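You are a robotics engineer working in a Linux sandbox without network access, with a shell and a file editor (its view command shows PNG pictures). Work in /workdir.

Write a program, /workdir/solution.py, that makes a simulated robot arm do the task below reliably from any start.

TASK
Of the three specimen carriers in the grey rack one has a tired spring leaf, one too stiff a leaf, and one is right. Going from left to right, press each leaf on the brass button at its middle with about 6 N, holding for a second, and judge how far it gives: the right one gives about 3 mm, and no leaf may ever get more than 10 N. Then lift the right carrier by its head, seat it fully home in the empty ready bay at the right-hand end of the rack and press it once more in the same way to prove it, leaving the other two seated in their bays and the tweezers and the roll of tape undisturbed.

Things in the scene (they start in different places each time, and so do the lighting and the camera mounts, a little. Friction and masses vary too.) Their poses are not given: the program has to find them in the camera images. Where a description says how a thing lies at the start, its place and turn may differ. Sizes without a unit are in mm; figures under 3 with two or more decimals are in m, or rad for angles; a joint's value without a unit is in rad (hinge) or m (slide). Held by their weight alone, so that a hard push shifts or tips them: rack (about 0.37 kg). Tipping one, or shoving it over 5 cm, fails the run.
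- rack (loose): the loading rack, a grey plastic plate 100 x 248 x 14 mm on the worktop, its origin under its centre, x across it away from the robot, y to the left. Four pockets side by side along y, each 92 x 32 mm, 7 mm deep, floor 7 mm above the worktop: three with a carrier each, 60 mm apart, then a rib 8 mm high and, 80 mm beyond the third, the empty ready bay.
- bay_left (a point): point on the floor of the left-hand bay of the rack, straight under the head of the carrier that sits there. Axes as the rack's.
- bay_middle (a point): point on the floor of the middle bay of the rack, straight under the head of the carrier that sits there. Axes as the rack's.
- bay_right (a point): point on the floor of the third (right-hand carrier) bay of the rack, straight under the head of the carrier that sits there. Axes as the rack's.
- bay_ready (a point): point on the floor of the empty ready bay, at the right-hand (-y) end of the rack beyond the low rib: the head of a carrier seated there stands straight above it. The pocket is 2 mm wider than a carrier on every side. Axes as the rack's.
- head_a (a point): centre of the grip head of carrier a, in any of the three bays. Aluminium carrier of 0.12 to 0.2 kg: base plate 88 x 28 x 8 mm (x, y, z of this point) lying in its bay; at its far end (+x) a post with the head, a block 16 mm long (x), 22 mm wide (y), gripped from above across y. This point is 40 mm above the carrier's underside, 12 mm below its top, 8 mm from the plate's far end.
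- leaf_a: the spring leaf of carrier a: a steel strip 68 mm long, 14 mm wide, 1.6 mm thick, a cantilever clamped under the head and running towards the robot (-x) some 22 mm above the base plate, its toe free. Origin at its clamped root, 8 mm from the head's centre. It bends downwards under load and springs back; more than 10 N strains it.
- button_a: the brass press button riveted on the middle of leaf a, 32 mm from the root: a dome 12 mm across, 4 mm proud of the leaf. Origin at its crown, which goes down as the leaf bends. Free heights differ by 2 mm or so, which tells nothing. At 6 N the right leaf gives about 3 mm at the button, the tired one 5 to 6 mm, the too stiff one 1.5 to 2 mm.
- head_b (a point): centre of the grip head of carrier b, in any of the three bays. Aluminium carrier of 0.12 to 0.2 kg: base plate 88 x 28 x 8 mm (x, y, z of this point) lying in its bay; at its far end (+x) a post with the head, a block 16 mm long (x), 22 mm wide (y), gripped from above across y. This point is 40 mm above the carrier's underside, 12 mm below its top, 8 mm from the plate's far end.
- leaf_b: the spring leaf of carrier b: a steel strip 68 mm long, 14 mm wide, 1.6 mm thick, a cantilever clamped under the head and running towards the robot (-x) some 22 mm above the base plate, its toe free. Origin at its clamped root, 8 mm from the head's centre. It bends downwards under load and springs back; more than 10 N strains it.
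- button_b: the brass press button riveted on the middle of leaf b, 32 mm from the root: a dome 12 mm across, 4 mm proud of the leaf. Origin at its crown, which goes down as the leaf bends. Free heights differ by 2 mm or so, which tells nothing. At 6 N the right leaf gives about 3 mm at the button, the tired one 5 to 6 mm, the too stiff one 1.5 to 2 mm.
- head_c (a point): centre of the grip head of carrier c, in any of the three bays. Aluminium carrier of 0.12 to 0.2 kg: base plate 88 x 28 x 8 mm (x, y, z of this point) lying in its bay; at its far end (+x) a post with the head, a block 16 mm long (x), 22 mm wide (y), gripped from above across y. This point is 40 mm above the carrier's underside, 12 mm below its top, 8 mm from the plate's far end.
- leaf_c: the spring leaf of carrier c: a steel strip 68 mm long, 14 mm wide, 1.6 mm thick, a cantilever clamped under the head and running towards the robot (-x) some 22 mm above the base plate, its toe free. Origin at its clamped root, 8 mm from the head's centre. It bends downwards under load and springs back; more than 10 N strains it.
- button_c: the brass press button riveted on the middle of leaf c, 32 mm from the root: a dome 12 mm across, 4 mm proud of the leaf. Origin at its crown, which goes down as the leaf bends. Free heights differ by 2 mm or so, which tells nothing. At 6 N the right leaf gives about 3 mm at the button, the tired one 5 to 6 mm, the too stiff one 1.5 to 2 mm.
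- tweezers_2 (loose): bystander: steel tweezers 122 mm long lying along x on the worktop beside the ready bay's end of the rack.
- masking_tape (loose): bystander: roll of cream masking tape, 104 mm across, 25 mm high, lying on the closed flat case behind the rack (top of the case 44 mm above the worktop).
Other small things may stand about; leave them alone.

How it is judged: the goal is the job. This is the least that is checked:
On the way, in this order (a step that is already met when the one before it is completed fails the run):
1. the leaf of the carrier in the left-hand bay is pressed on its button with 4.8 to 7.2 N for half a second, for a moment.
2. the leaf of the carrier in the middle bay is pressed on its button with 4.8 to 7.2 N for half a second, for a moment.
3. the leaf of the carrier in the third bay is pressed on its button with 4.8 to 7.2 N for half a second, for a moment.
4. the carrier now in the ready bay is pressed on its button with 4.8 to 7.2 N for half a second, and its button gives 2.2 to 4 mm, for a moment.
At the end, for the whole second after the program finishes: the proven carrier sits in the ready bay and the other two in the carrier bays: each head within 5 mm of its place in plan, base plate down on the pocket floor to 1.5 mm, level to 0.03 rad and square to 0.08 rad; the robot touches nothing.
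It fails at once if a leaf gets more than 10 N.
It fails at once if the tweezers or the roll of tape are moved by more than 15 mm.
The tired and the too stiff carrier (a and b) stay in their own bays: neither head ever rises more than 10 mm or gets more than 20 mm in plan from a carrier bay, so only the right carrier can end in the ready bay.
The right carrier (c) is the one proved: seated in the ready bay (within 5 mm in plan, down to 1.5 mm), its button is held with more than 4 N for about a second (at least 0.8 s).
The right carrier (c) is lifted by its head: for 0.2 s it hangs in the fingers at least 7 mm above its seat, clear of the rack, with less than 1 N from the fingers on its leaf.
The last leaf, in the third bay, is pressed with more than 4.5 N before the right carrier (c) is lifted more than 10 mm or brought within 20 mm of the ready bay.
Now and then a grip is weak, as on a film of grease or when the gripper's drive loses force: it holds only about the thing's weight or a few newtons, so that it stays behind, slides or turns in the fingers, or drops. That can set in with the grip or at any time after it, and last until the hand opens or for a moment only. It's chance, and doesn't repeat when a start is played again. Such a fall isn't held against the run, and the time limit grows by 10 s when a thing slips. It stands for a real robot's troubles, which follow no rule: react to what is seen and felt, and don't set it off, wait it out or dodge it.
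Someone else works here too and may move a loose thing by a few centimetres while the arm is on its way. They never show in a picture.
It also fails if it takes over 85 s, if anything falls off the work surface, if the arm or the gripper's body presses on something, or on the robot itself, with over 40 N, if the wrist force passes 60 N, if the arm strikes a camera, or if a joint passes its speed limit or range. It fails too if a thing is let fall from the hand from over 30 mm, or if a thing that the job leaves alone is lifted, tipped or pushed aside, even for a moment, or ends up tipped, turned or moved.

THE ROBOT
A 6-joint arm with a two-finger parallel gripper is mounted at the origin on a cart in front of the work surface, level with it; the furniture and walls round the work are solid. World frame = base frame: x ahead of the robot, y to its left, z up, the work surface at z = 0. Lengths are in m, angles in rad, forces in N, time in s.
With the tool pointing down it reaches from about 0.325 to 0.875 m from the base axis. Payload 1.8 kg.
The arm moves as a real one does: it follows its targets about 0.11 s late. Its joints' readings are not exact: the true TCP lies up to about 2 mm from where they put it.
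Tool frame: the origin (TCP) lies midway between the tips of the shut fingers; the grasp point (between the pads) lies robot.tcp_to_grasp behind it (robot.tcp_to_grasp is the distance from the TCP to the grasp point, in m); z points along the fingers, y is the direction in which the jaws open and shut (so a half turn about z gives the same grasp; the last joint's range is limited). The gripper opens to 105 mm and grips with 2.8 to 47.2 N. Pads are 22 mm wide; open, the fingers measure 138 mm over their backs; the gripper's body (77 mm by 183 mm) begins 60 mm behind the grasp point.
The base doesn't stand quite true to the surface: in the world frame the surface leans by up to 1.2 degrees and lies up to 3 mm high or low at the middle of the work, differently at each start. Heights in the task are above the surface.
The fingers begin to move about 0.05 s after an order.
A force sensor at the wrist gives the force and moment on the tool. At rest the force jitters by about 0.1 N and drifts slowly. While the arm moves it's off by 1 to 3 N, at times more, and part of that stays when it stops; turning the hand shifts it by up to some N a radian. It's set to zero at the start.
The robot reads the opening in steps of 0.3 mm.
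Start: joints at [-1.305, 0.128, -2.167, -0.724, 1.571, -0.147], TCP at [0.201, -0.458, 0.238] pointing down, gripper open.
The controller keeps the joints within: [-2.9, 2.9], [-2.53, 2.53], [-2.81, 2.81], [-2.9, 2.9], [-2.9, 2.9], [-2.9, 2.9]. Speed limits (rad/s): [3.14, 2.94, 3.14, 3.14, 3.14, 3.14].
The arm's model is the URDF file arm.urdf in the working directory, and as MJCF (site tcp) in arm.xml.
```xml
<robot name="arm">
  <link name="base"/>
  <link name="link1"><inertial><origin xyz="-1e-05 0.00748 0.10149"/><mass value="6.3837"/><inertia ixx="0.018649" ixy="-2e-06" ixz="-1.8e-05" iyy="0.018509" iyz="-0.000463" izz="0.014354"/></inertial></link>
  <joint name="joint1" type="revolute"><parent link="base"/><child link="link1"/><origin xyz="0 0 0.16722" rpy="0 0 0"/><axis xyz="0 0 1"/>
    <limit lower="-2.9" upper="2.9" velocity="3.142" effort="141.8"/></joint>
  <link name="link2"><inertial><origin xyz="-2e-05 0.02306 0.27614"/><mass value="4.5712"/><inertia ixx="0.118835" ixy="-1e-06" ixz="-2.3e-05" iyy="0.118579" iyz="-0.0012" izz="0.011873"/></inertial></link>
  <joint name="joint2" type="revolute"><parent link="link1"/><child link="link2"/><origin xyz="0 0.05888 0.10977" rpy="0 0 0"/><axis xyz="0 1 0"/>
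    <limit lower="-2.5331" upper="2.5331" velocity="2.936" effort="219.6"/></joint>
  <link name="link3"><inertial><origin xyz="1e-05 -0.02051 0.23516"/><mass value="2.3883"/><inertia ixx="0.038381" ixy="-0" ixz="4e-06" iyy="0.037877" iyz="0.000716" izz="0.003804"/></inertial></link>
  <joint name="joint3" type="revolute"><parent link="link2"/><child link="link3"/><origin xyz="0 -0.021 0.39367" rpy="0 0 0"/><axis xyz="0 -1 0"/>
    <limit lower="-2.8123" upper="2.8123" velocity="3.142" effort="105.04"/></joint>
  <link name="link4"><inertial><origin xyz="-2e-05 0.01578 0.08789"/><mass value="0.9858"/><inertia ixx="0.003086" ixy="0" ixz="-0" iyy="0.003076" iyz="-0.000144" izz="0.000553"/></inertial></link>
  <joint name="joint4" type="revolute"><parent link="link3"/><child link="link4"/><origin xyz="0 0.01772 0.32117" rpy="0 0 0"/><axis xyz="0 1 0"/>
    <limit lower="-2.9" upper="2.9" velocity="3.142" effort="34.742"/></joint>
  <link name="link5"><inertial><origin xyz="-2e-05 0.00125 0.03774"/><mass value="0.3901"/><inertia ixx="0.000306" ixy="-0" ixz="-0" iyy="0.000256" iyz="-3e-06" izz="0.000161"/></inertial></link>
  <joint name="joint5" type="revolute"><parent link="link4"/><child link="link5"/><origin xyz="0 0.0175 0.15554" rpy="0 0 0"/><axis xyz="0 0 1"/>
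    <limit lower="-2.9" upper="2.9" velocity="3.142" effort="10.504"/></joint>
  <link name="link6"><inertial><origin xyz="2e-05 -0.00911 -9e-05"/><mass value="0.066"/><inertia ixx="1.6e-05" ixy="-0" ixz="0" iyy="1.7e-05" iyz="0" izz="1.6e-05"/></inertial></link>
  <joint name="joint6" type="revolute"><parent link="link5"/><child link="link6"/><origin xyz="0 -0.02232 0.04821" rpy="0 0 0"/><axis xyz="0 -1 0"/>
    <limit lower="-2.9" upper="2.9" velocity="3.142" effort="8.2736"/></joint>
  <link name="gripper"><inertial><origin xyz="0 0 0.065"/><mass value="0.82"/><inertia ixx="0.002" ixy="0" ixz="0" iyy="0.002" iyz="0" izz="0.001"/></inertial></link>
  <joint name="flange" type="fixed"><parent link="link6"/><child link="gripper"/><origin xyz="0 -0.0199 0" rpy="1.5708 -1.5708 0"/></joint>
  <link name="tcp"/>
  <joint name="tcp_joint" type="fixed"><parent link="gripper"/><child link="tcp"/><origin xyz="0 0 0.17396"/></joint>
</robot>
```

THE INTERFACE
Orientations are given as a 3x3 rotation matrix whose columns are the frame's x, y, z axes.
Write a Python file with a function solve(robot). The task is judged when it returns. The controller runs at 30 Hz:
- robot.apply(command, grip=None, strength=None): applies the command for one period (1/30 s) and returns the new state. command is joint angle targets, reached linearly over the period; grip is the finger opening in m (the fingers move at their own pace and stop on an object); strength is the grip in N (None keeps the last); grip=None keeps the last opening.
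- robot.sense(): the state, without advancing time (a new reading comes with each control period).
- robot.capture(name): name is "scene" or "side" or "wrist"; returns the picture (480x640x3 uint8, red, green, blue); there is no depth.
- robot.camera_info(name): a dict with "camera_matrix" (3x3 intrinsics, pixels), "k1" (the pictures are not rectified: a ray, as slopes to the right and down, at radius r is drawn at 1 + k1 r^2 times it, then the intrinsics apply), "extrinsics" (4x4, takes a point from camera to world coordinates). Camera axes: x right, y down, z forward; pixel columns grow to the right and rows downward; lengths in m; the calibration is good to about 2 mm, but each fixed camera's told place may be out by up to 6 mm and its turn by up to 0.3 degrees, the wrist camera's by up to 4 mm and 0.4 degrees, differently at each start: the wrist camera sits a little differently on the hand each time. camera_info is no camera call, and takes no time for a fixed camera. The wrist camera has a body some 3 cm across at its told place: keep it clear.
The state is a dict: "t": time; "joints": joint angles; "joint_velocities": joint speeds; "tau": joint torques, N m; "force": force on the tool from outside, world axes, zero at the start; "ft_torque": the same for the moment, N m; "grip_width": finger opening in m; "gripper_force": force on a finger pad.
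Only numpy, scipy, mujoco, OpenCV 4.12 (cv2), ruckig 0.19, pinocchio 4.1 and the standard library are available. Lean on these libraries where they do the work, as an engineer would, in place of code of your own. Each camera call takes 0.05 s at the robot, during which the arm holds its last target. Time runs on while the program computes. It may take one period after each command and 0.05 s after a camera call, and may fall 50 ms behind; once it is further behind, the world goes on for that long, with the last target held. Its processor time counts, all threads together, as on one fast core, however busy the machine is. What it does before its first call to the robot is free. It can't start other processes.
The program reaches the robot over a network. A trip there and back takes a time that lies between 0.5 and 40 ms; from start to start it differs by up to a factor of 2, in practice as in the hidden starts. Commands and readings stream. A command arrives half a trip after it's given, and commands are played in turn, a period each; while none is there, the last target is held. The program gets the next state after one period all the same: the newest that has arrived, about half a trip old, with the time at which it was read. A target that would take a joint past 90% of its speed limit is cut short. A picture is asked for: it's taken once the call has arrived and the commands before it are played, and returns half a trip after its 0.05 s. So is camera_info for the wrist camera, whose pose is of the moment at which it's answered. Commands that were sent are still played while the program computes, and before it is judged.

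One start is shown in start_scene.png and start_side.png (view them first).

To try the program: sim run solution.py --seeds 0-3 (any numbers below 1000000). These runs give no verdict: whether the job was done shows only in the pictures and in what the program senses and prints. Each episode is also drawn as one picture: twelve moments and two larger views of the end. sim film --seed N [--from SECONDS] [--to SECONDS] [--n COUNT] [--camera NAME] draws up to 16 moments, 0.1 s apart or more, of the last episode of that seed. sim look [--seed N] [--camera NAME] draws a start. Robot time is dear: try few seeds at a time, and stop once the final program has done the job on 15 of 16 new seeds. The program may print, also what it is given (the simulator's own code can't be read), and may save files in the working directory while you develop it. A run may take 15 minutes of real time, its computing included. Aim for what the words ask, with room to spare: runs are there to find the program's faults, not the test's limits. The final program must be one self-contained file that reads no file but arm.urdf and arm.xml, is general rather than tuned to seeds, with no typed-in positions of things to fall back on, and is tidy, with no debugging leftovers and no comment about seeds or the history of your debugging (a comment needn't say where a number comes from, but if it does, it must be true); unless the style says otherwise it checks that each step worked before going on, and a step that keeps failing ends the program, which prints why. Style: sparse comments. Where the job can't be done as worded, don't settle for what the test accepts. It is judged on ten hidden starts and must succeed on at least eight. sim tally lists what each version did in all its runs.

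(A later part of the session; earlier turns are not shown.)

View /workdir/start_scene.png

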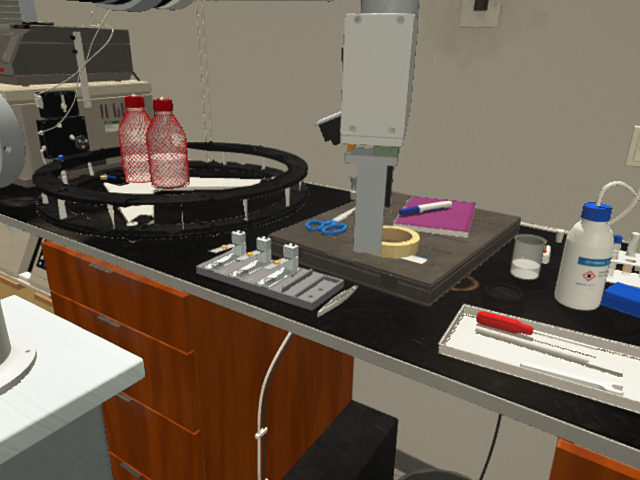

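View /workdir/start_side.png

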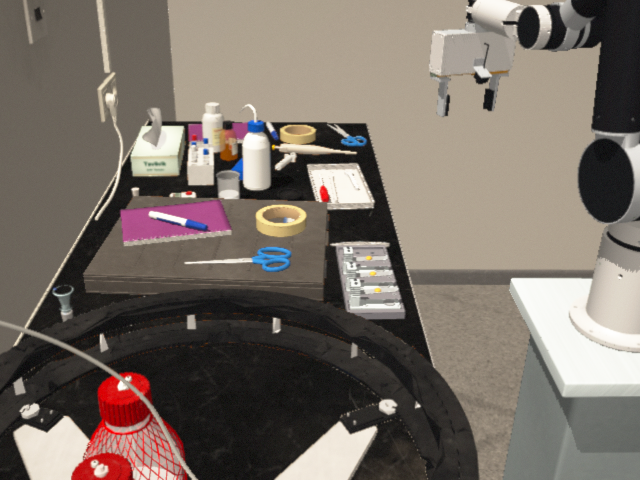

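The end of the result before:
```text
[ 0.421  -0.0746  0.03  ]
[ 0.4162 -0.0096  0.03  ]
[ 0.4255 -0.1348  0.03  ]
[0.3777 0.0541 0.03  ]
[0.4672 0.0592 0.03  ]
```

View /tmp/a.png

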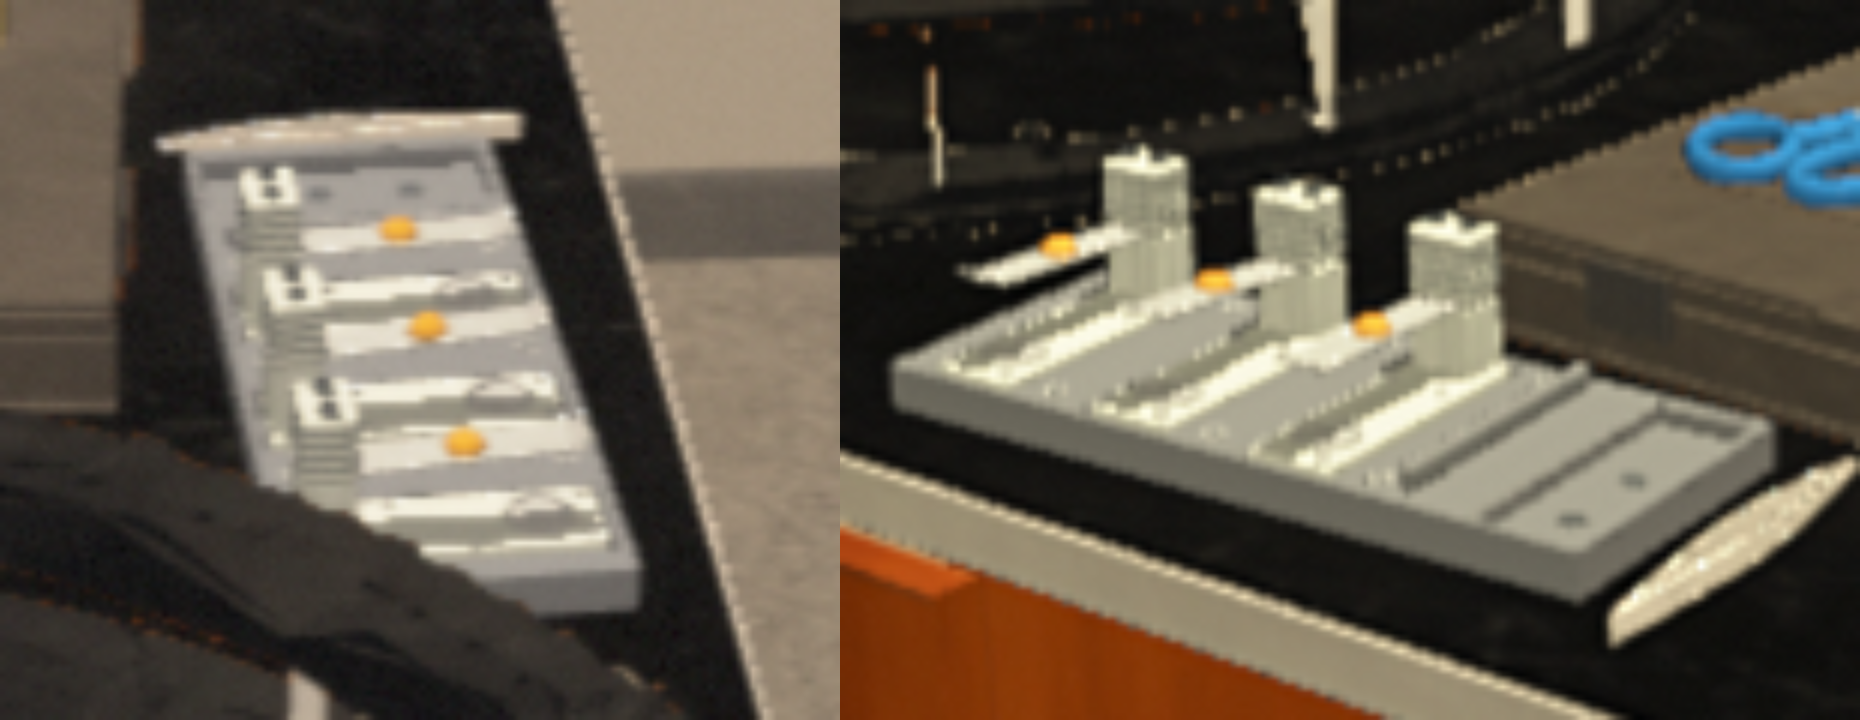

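```bash
cd /workdir; cat dev/lib.py > dev/p1.py; cat >> dev/p1.py <<'E'
def solve(robot):
    s=robot.sense(); q=s['joints'].copy(); log=[]; pics=[]
    def step(qq,g=None):
        s=robot.apply(qq,grip=g); log.append((qq.copy(),s)); return s
    def mv(p,y,T,g=None):
        nonlocal q
        q1=ik(np.array(p),down(y),q); n=int(T*30)
        for i in range(1,n+1):
            u=i/n; u=u**3*(10-15*u+6*u*u); step(q+(q1-q)*u,g)
        q=q1
        for i in range(12): step(q,g)
    def pic(n='wrist'):
        im=robot.capture(n); pics.append((n,robot.camera_info(n),im,robot.sense()))
    pic('side'); pic('scene')
    mv([0.42,-0.1,0.22],0,2,0.105); pic()
    mv([0.42,-0.11,0.12],0,1.2); pic()
    mv([0.42,-0.11,0.12],0,1.0,0.0); pic()
    mv([0.39,-0.11,0.09],0,1.); pic()
    mv([0.42,-0.01,0.08],0,1.); pic()
    mv([0.46,-0.075,0.08],0,1.,0.045); pic(); pic('side'); pic('scene')
    mv([0.46,-0.2,0.08],0,1.); pic()
    mv([0.42,-0.075,0.08],0,1.,0); pic()
    mv([0.42,-0.075,0.06],0,1.,0); pic();pic('side'); pic('scene')
    mv([0.42,-0.075,0.07],0,3.,0)
    mv([0.42,-0.075,0.06],0,3.,0)
    for i in range(60): step(q)
    pickle.dump((log,pics),open('dev/p1.pkl','wb'))
E
sim run dev/p1.py --seeds 1
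python3 -c "
exec(open('dev/lib.py').read())
log,pics=pickle.load(open('dev/p1.pkl','rb'))
I=[p[2][...,::-1] for p in pics if p[0]=='wrist']+[pics[-1][2][...,::-1]]
cv2.imwrite('/tmp/a.png',np.vstack([np.hstack(I[i:i+3]) for i in (0,3,6)]))
for p in pics:
  if p[0]=='wrist': print((np.linalg.inv(fk(p[3]['joints']))@p[1]['extrinsics'])[:3].ravel())
import matplotlib
"
```

View /tmp/a.png

```text
seed 1: ran (24.84 s)
  peaks (forces smoothed over 0.04 s; joint_speed as a share of its limit): {'wrist_N': 1.07, 'joint_speed': 0.27}
seed 1 drawn, picture: /workdir/pics/film_2_1.png
1 run
[ 0.0009 -0.965  -0.2624  0.0711  1.      0.0006  0.001  -0.0147 -0.0008 -0.2624  0.965  -0.1536]
[ 0.0009 -0.9649 -0.2624  0.0711  1.      0.0007  0.001  -0.0147 -0.0008 -0.2624  0.9649 -0.1536]
[ 0.0009 -0.965  -0.2624  0.0711  1.      0.0006  0.001  -0.0147 -0.0008 -0.2624  0.965  -0.1536]
[ 0.0009 -0.9649 -0.2624  0.0711  1.      0.0007  0.001  -0.0147 -0.0008 -0.2624  0.9649 -0.1535]
[ 0.0009 -0.9649 -0.2624  0.0711  1.      0.0006  0.001  -0.0147 -0.0008 -0.2624  0.9649 -0.1535]
[ 0.0009 -0.965  -0.2624  0.0711  1.      0.0006  0.001  -0.0147 -0.0008 -0.2624  0.965  -0.1536]
[ 0.0009 -0.965  -0.2624  0.0711  1.      0.0007  0.001  -0.0147 -0.0008 -0.2624  0.965  -0.1536]
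[ 0.0009 -0.9649 -0.2624  0.0711  1.      0.0006  0.001  -0.0147 -0.0008 -0.2624  0.9649 -0.1535]
[ 0.0009 -0.9649 -0.2624  0.0711  1.      0.0007  0.001  -0.0147 -0.0008 -0.2624  0.9649 -0.1536]
Traceback (most recent call last):
  File "<string>", line 8, in <module>
    import matplotlib
ModuleNotFoundError: No module named 'matplotlib'
```

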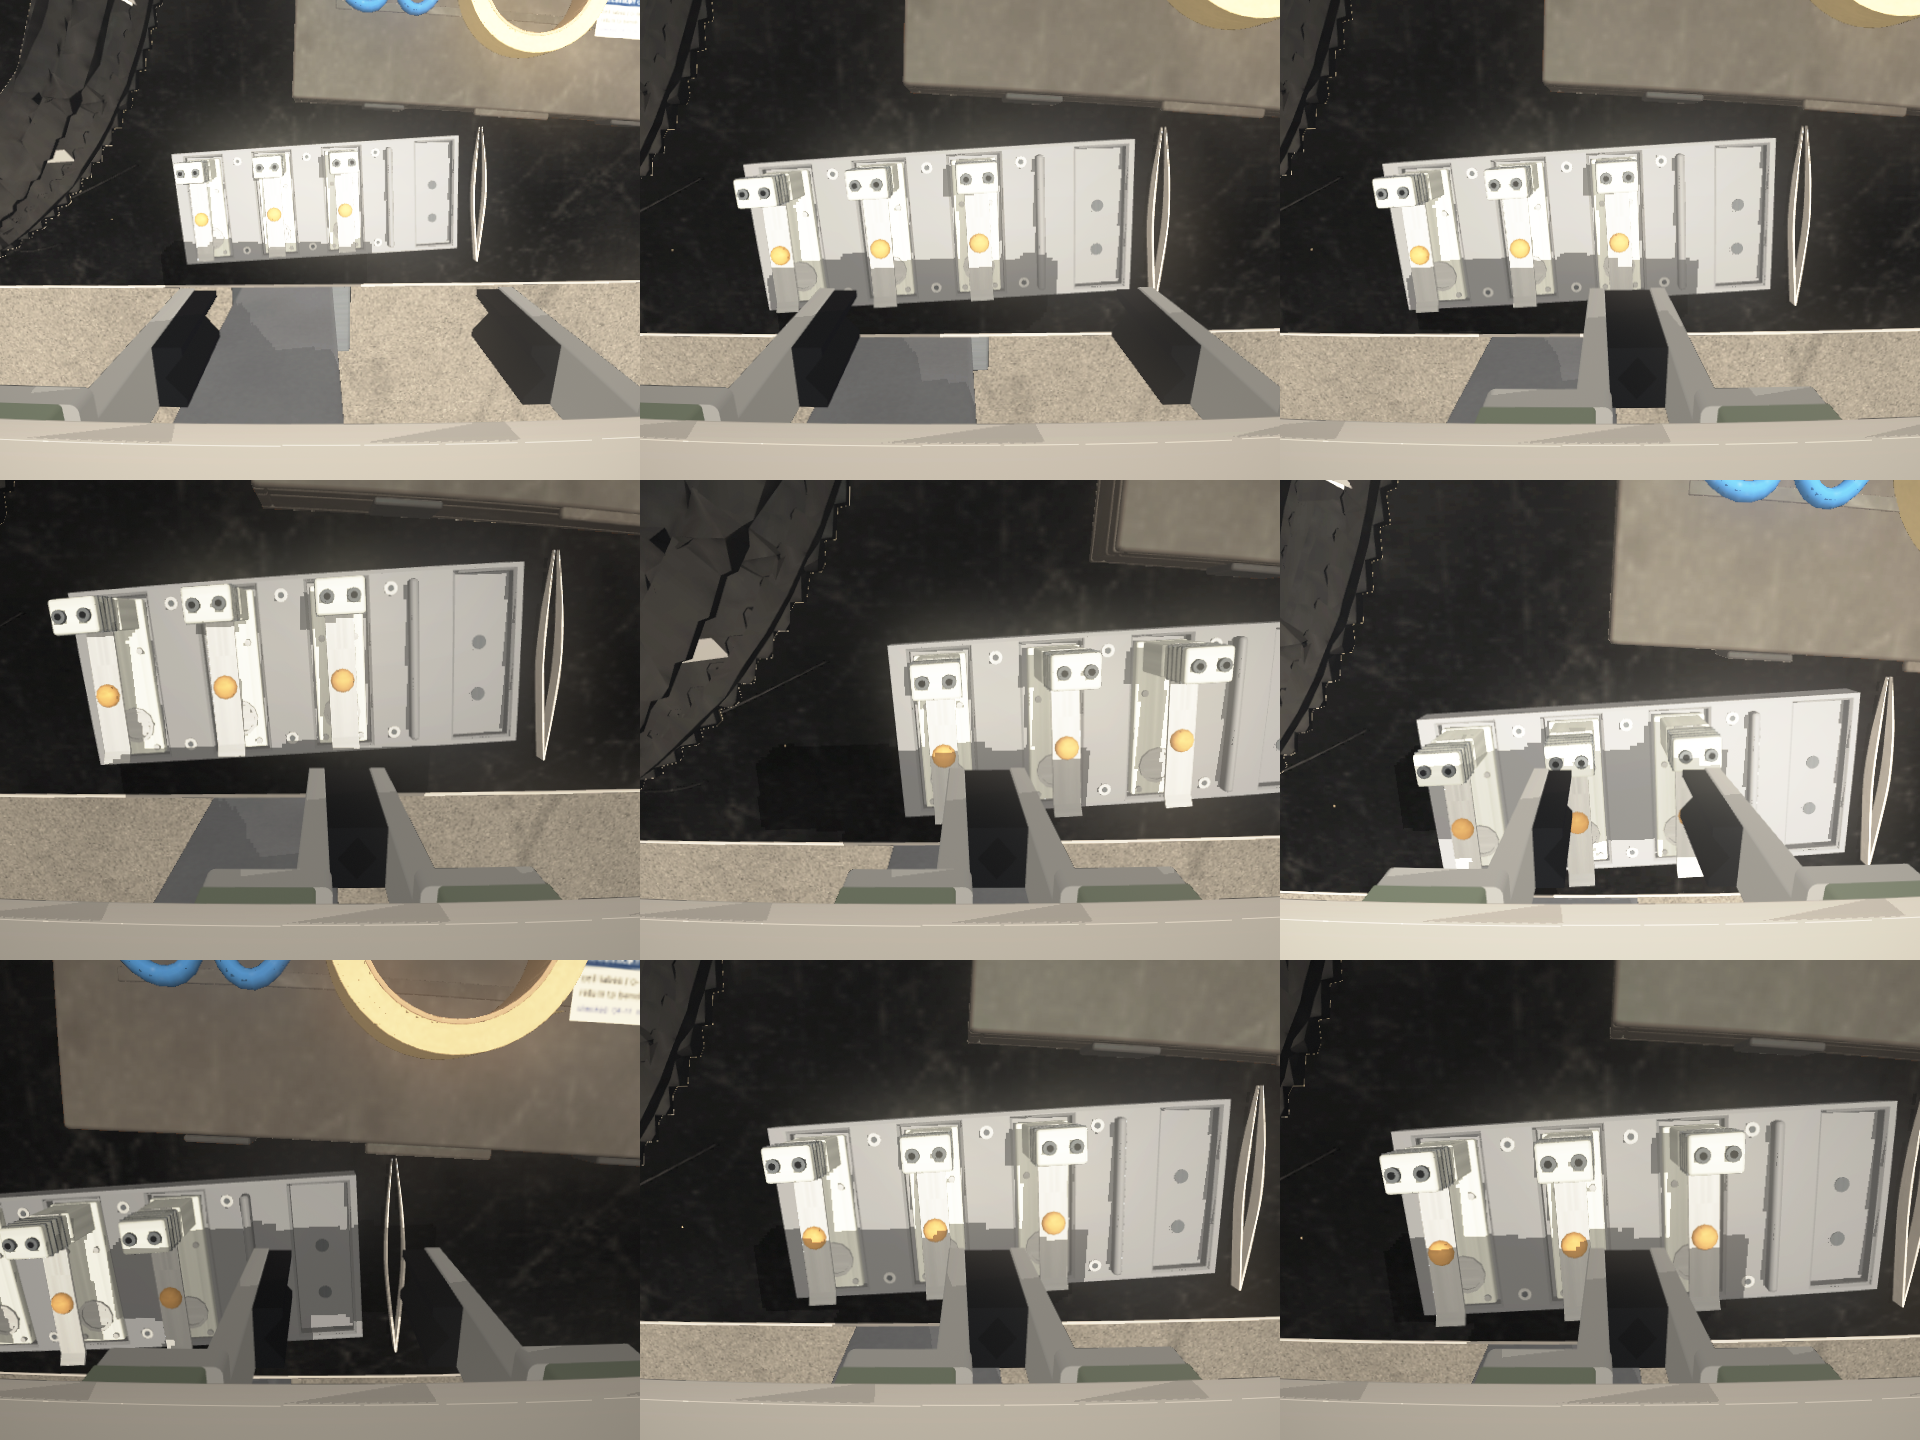

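```bash
cd /workdir; cat >> dev/lib.py <<'E'
def plot(t,rows,fn='/tmp/p.png',W=1800,H=260):
    out=[]
    for name,Y in rows:
        Y=np.array(Y,float).reshape(len(t),-1); im=np.full((H,W,3),255,np.uint8); lo,hi=Y.min(),Y.max()+1e-9
        X=(np.array(t)-t[0])/(t[-1]-t[0])*(W-70)+65
        for v in np.linspace(lo,hi,6):
            y=int(H-15-(v-lo)/(hi-lo)*(H-30)); cv2.line(im,(60,y),(W,y),(220,)*3); cv2.putText(im,f'{v:.2f}',(0,y+4),0,.4,(0,0,0))
        for s in range(int(t[0])+1,int(t[-1])+1):
            x=int((s-t[0])/(t[-1]-t[0])*(W-70)+65); cv2.line(im,(x,0),(x,H),(230,)*3); cv2.putText(im,str(s),(x,H-2),0,.35,(0,0,0))
        for k in range(Y.shape[1]):
            cv2.polylines(im,[np.c_[X,H-15-(Y[:,k]-lo)/(hi-lo)*(H-30)].astype(np.int32)],False,[(0,0,220),(0,160,0),(220,0,0),(0,0,0),(200,0,200),(0,180,200)][k])
        cv2.putText(im,name,(80,14),0,.5,(0,0,0)); out.append(im)
    cv2.imwrite(fn,np.vstack(out))
E
python3 -c "
exec(open('dev/lib.py').read())
log,pics=pickle.load(open('dev/p1.pkl','rb'))
t=[s['t'] for q,s in log]
P=np.array([fk(s['joints'])[:3,3] for q,s in log]);C=np.array([fk(q)[:3,3] for q,s in log])
plot(t,[('F',[s['force'] for q,s in log]),('M',[s['ft_torque'] for q,s in log]),('z',P[:,2]*1e3),('err',np.clip(P-C,-.002,.002)*1e3)])
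W=[p for p in pics if p[0]=='wrist']
cv2.imwrite('/tmp/a.png',cv2.resize(W[3][2][...,::-1],None,fx=3,fy=3,interpolation=cv2.INTER_CUBIC))
cv2.imwrite('/tmp/b.png',cv2.resize(W[5][2][...,::-1],None,fx=3,fy=3,interpolation=cv2.INTER_CUBIC))
"
```

View /tmp/p.png

View /tmp/a.png

View /tmp/b.png

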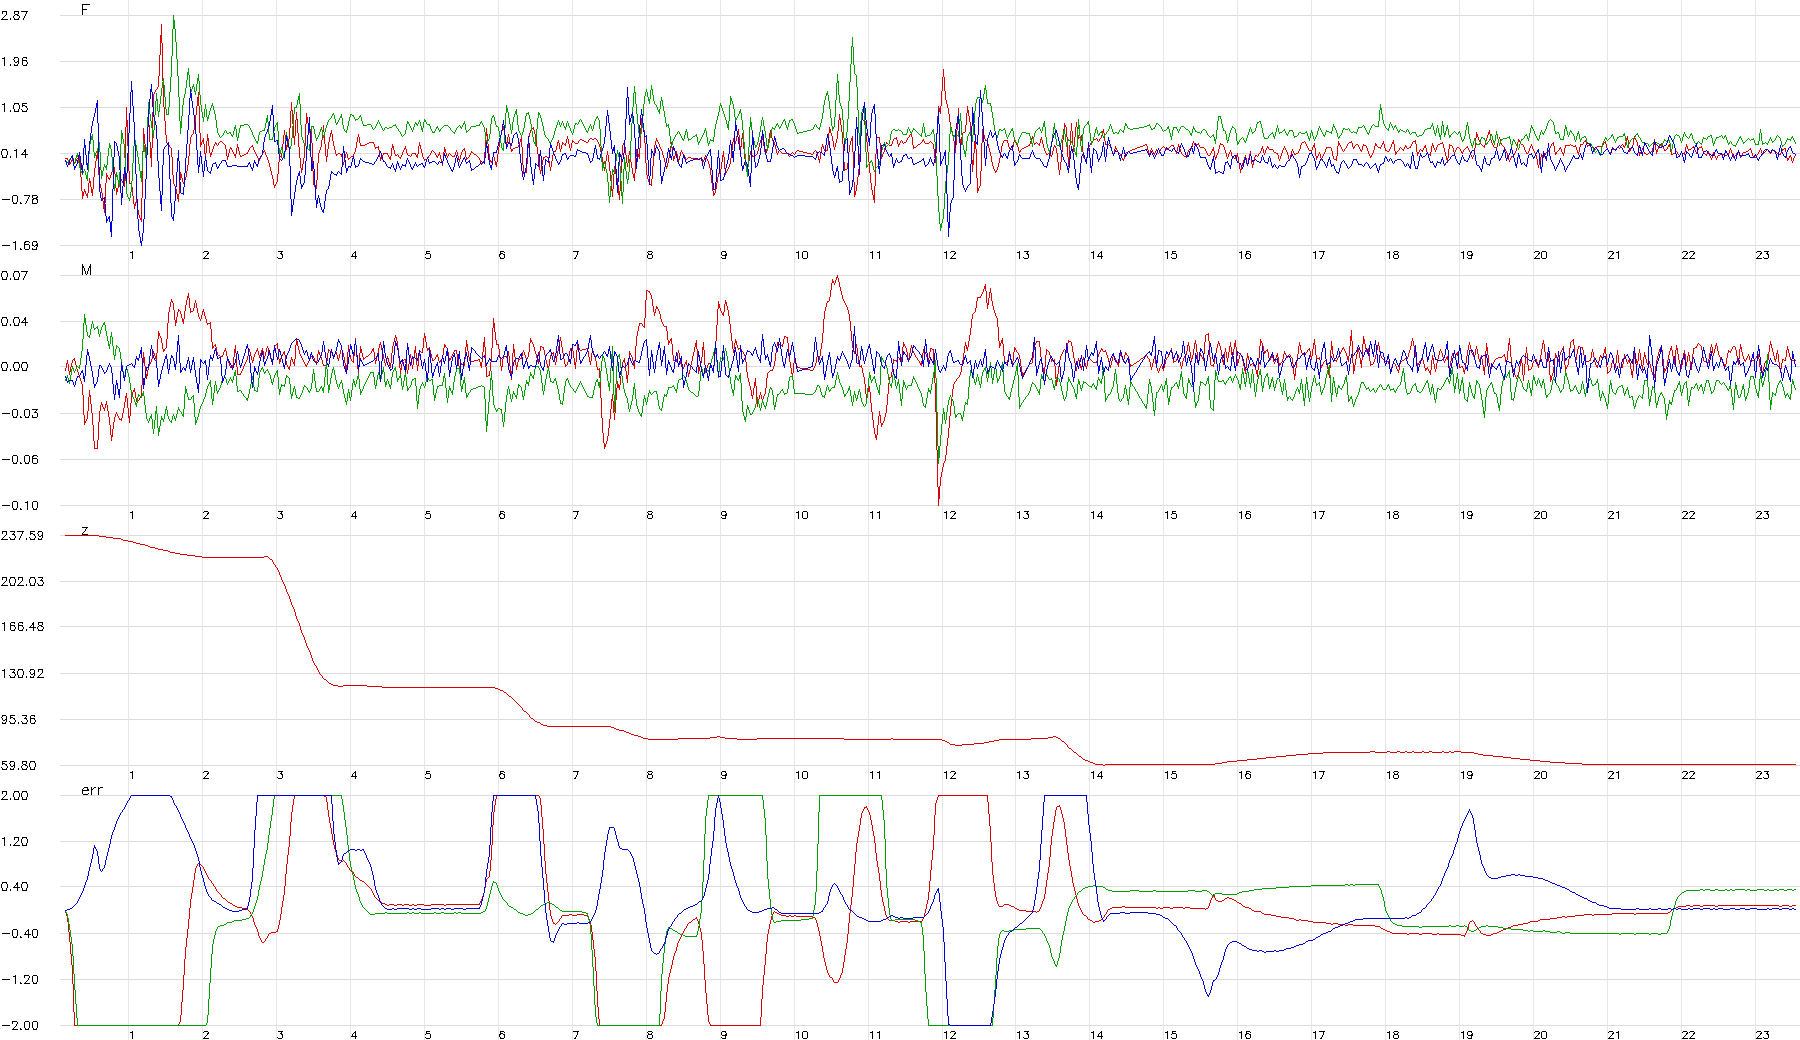

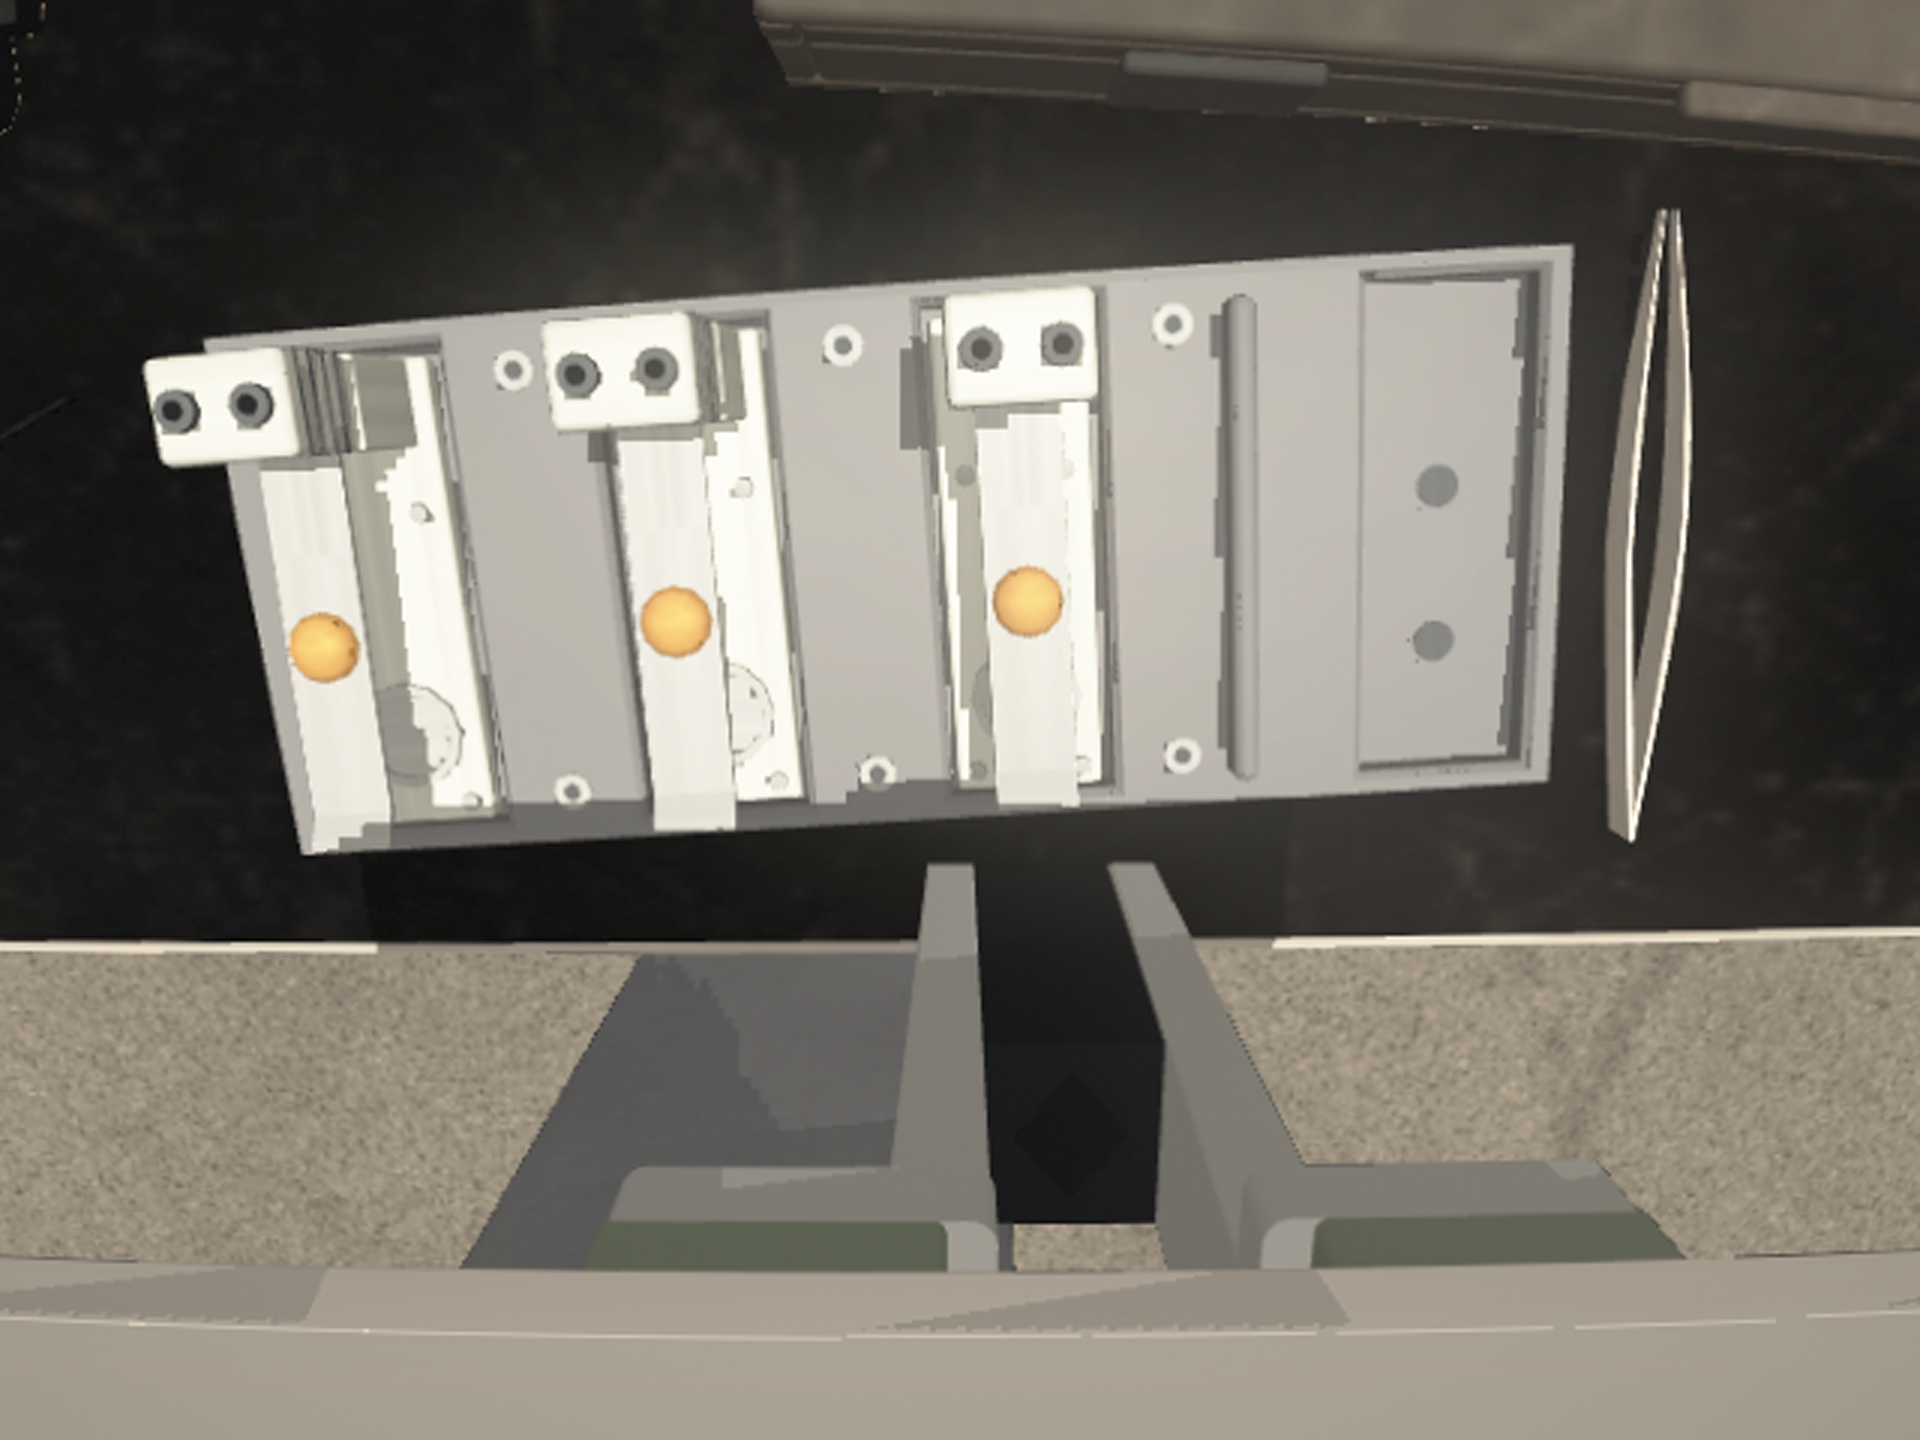

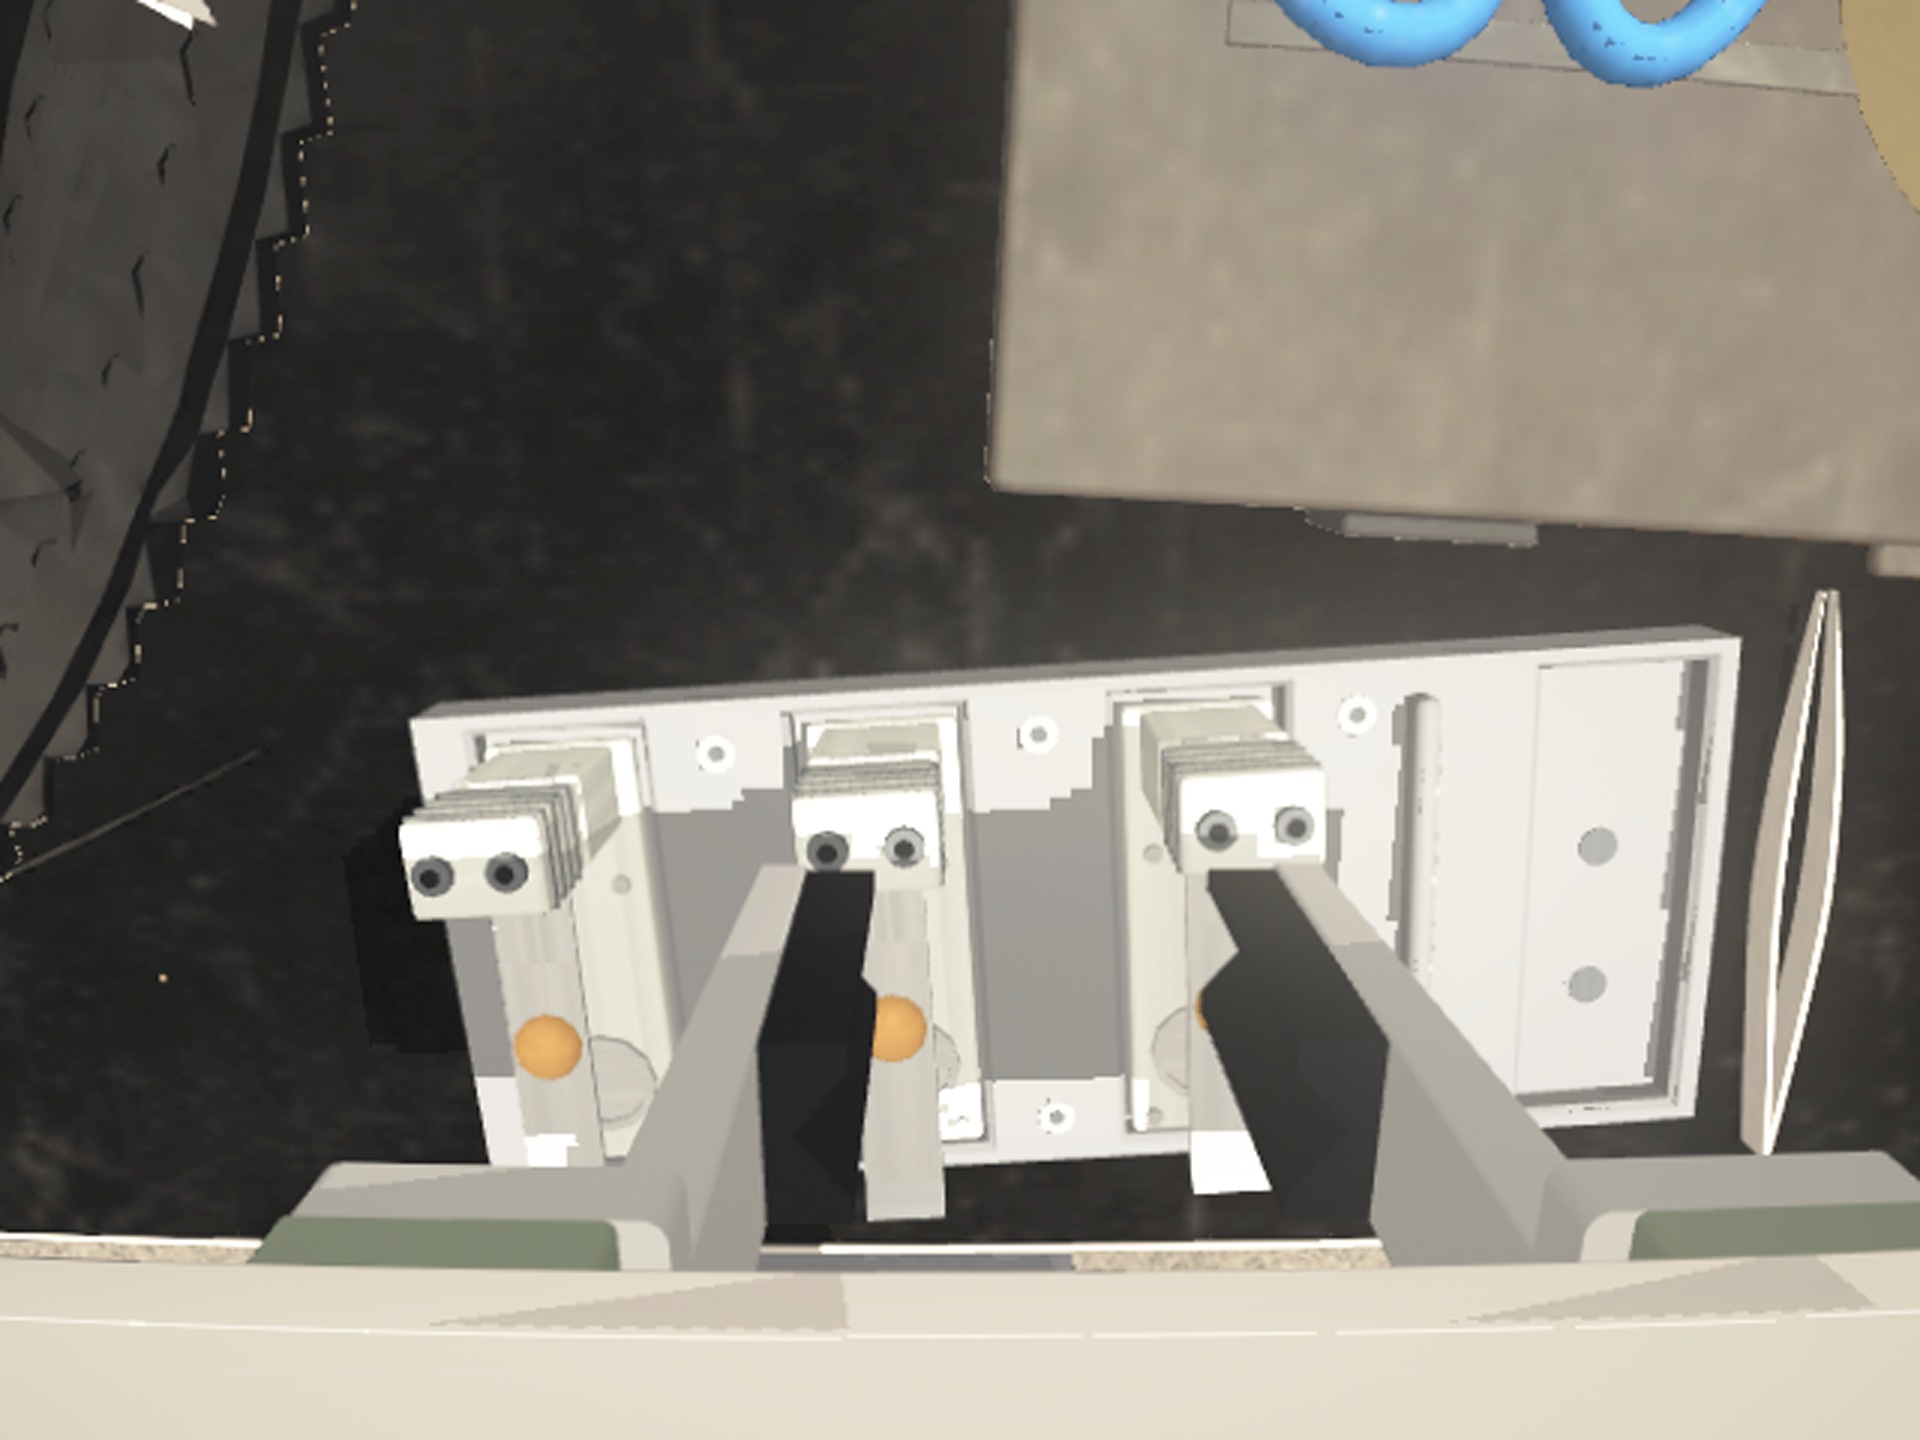

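```bash
cd /workdir; cat > dev/model.py <<'E'
exec(open('dev/lib.py').read())
from scipy.optimize import least_squares
log,pics=pickle.load(open('dev/p1.pkl','rb'))
W=[p for p in pics if p[0]=='wrist']
def proj(c,P,dx=np.zeros(6)):
    E=np.array(c['extrinsics']).copy(); D=np.eye(4); D[:3,:3]=Rot.from_rotvec(dx[3:6]).as_matrix(); D[:3,3]=dx[:3]; E=E@D
    p=(np.atleast_2d(P)-E[:3,3])@E[:3,:3]; r=p[:,:2]/p[:,2:]; r=r*(1+c['k1']*(r**2).sum(1,keepdims=True)); K=np.array(c['camera_matrix']); return r*K[0,0]+K[:2,2]
c=W[3][1]
f={'rs':([(513,370),(843,345),(1173,324),(572,791),(878,773),(1182,756)],.014),'dot':([(1437,485),(1433,640)],.007),
 'hs':([(174,410),(249,404),(576,374),(655,369),(981,349),(1062,344)],.061),'btn':([(324,648),(676,622),(1028,601)],.039)}
corn=np.array([onz(c,(np.array(u)-1)/3,.014) for u in [(205,340),(1573,244),(1548,780),(302,854)]]); print(corn,[np.linalg.norm(corn[i]-corn[i-1]) for i in range(4)])
pts=[(k,onz(c,(np.array(u)-1)/3,z)) for k,(U,z) in f.items() for u in U]
res=.25e-3
def patch(w,P,k,h):
    g=np.arange(-h,h+1)*res; X,Y=np.meshgrid(g,g); uv=proj(w[1],P+np.c_[X.ravel(),Y.ravel(),0*X.ravel()]).reshape(*X.shape,2).astype(np.float32)
    im=w[2].astype(np.float32); a=(im[...,0]-im[...,2])/(im[...,0]+im[...,2]+20) if k=='btn' else np.log(im.mean(2)+20)
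    return cv2.remap(a,uv,None,cv2.INTER_LINEAR)
prof={'rs':([0,1.2,1.8,3.2,3.8,4.2],[0,0,1,1,.6,.6]),'dot':([0,3.6,4.4,6],[0,0,1,1]),'hs':([0,1.3,1.9,2.9,3.5,4.2],[0,0,.45,.45,1,1]),'btn':([0,5.5,6.5,7],[1,1,0,0])}
def tm(k):
    r,v=prof[k]; h=int(r[-1]*1e-3/res); g=np.arange(-h,h+1)*res*1e3; return np.interp(np.hypot(*np.meshgrid(g,g)),r,v).astype(np.float32)
P=np.array([p for k,p in pts])
for it in range(2):
  obs=[]; mos=[]
  for j,w in enumerate(W):
    row=[]
    for i,(k,_) in enumerate(pts):
        t=tm(k); h=t.shape[0]//2+12; pa=patch(w,P[i],k,h); s=cv2.matchTemplate(pa,t,cv2.TM_CCOEFF_NORMED); _,mx,_,l=cv2.minMaxLoc(s)
        v=cv2.cvtColor(cv2.resize(cv2.normalize(pa,None,0,255,cv2.NORM_MINMAX).astype(np.uint8),(100,100)),cv2.COLOR_GRAY2BGR); cv2.putText(v,f'{mx:.2f}',(0,12),0,.45,(0,0,255)); row.append(v)
        if mx>.75 and 0<min(l) and max(l)<24: obs.append((j,i,proj(w[1],P[i]+np.r_[(np.array(l)-12)*res,0])[0]))
    mos.append(np.hstack(row))
  def r(x): return np.concatenate([proj(W[j][1],x[6:].reshape(-1,3)[i],np.r_[0,0,0,x[3:6]])[0]-u for j,i,u in obs]+[x[:6]*10])
  s=least_squares(r,np.r_[np.zeros(6),P.ravel()],loss='soft_l1',f_scale=.5,x_scale=1e-3); P=s.x[6:].reshape(-1,3); print(len(obs),np.std(s.fun),s.x[:6])
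cv2.imwrite('/tmp/a.png',np.vstack(mos))
# rack frame from screws
R0=P[:6]; o=R0.mean(0); U,S,V=np.linalg.svd(R0-o); ey=V[0]*np.sign(V[0,1]); ez=V[2]*np.sign(V[2,2]); ex=np.cross(ey,ez); R=np.c_[ex,ey,ez]; print(R,o)
for (k,_),p in zip(pts,P): print(k,(p-o)@R*1e3)
for u in [(205,340),(1573,244),(1548,780),(302,854),(1361,273),(1554,261),(1530,775),(1357,778)]:
    cc=dict(c); D=np.eye(4); D[:3,:3]=Rot.from_rotvec(s.x[3:6]).as_matrix(); cc['extrinsics']=c['extrinsics']@D
    a,b=ray(cc,(np.array(u)-1)/3); print((a+b*((o-a)@ez)/(b@ez)-o)@R*1e3)
E
python3 dev/model.py
```

View /tmp/a.png

```text
[[ 0.4696  0.0406  0.014 ]
 [ 0.486  -0.2066  0.014 ]
 [ 0.3854 -0.2143  0.014 ]
 [ 0.3695  0.0358  0.014 ]] [np.float64(0.10026236943024586), np.float64(0.24781548358865726), np.float64(0.1008386820248952), np.float64(0.2506196907644119)]
134 0.1877383993061823 [ 0.      0.      0.      0.0077 -0.0064  0.0127]
108 0.19399993217847428 [ 0.      0.      0.      0.007  -0.0073  0.0128]
[[ 0.9994 -0.0294  0.0204]
 [ 0.0296  0.9995 -0.0095]
 [-0.0201  0.0101  0.9997]] [ 0.4296 -0.0772  0.0158]
rs [38.6503 60.5478 -0.647 ]
rs [39.9023  0.6274  0.0087]
rs [ 41.1098 -58.3492   0.629 ]
rs [-40.5165  58.4972   0.721 ]
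rs [-39.9639  -1.0675  -0.1553]
rs [-39.182  -60.2557  -0.5565]
dot [  10.1227 -110.1004   -6.6985]
dot [ -19.7882 -110.6189   -6.6347]
hs [33.0208 96.9307 43.5063]
hs [33.4455 85.1935 44.2981]
hs [34.8989 35.9482 44.6516]
hs [35.126  24.4259 45.3081]
hs [ 35.7865 -22.4227  45.7075]
hs [ 35.9763 -34.0526  45.5885]
btn [-6.4179 89.8973 25.2341]
btn [-4.6524 29.0357 26.4711]
btn [ -3.8288 -29.3571  25.8679]
[ 46.9549 116.3451  -0.    ]
[  52.6199 -130.759    -0.    ]
[ -47.4147 -132.6359    0.    ]
[-51.7194 114.3519   0.    ]
[ 48.6677 -92.3423   0.    ]
[  49.7799 -127.4201    0.    ]
[ -46.2131 -128.9263   -0.    ]
[-45.2022 -94.4639  -0.    ]
```

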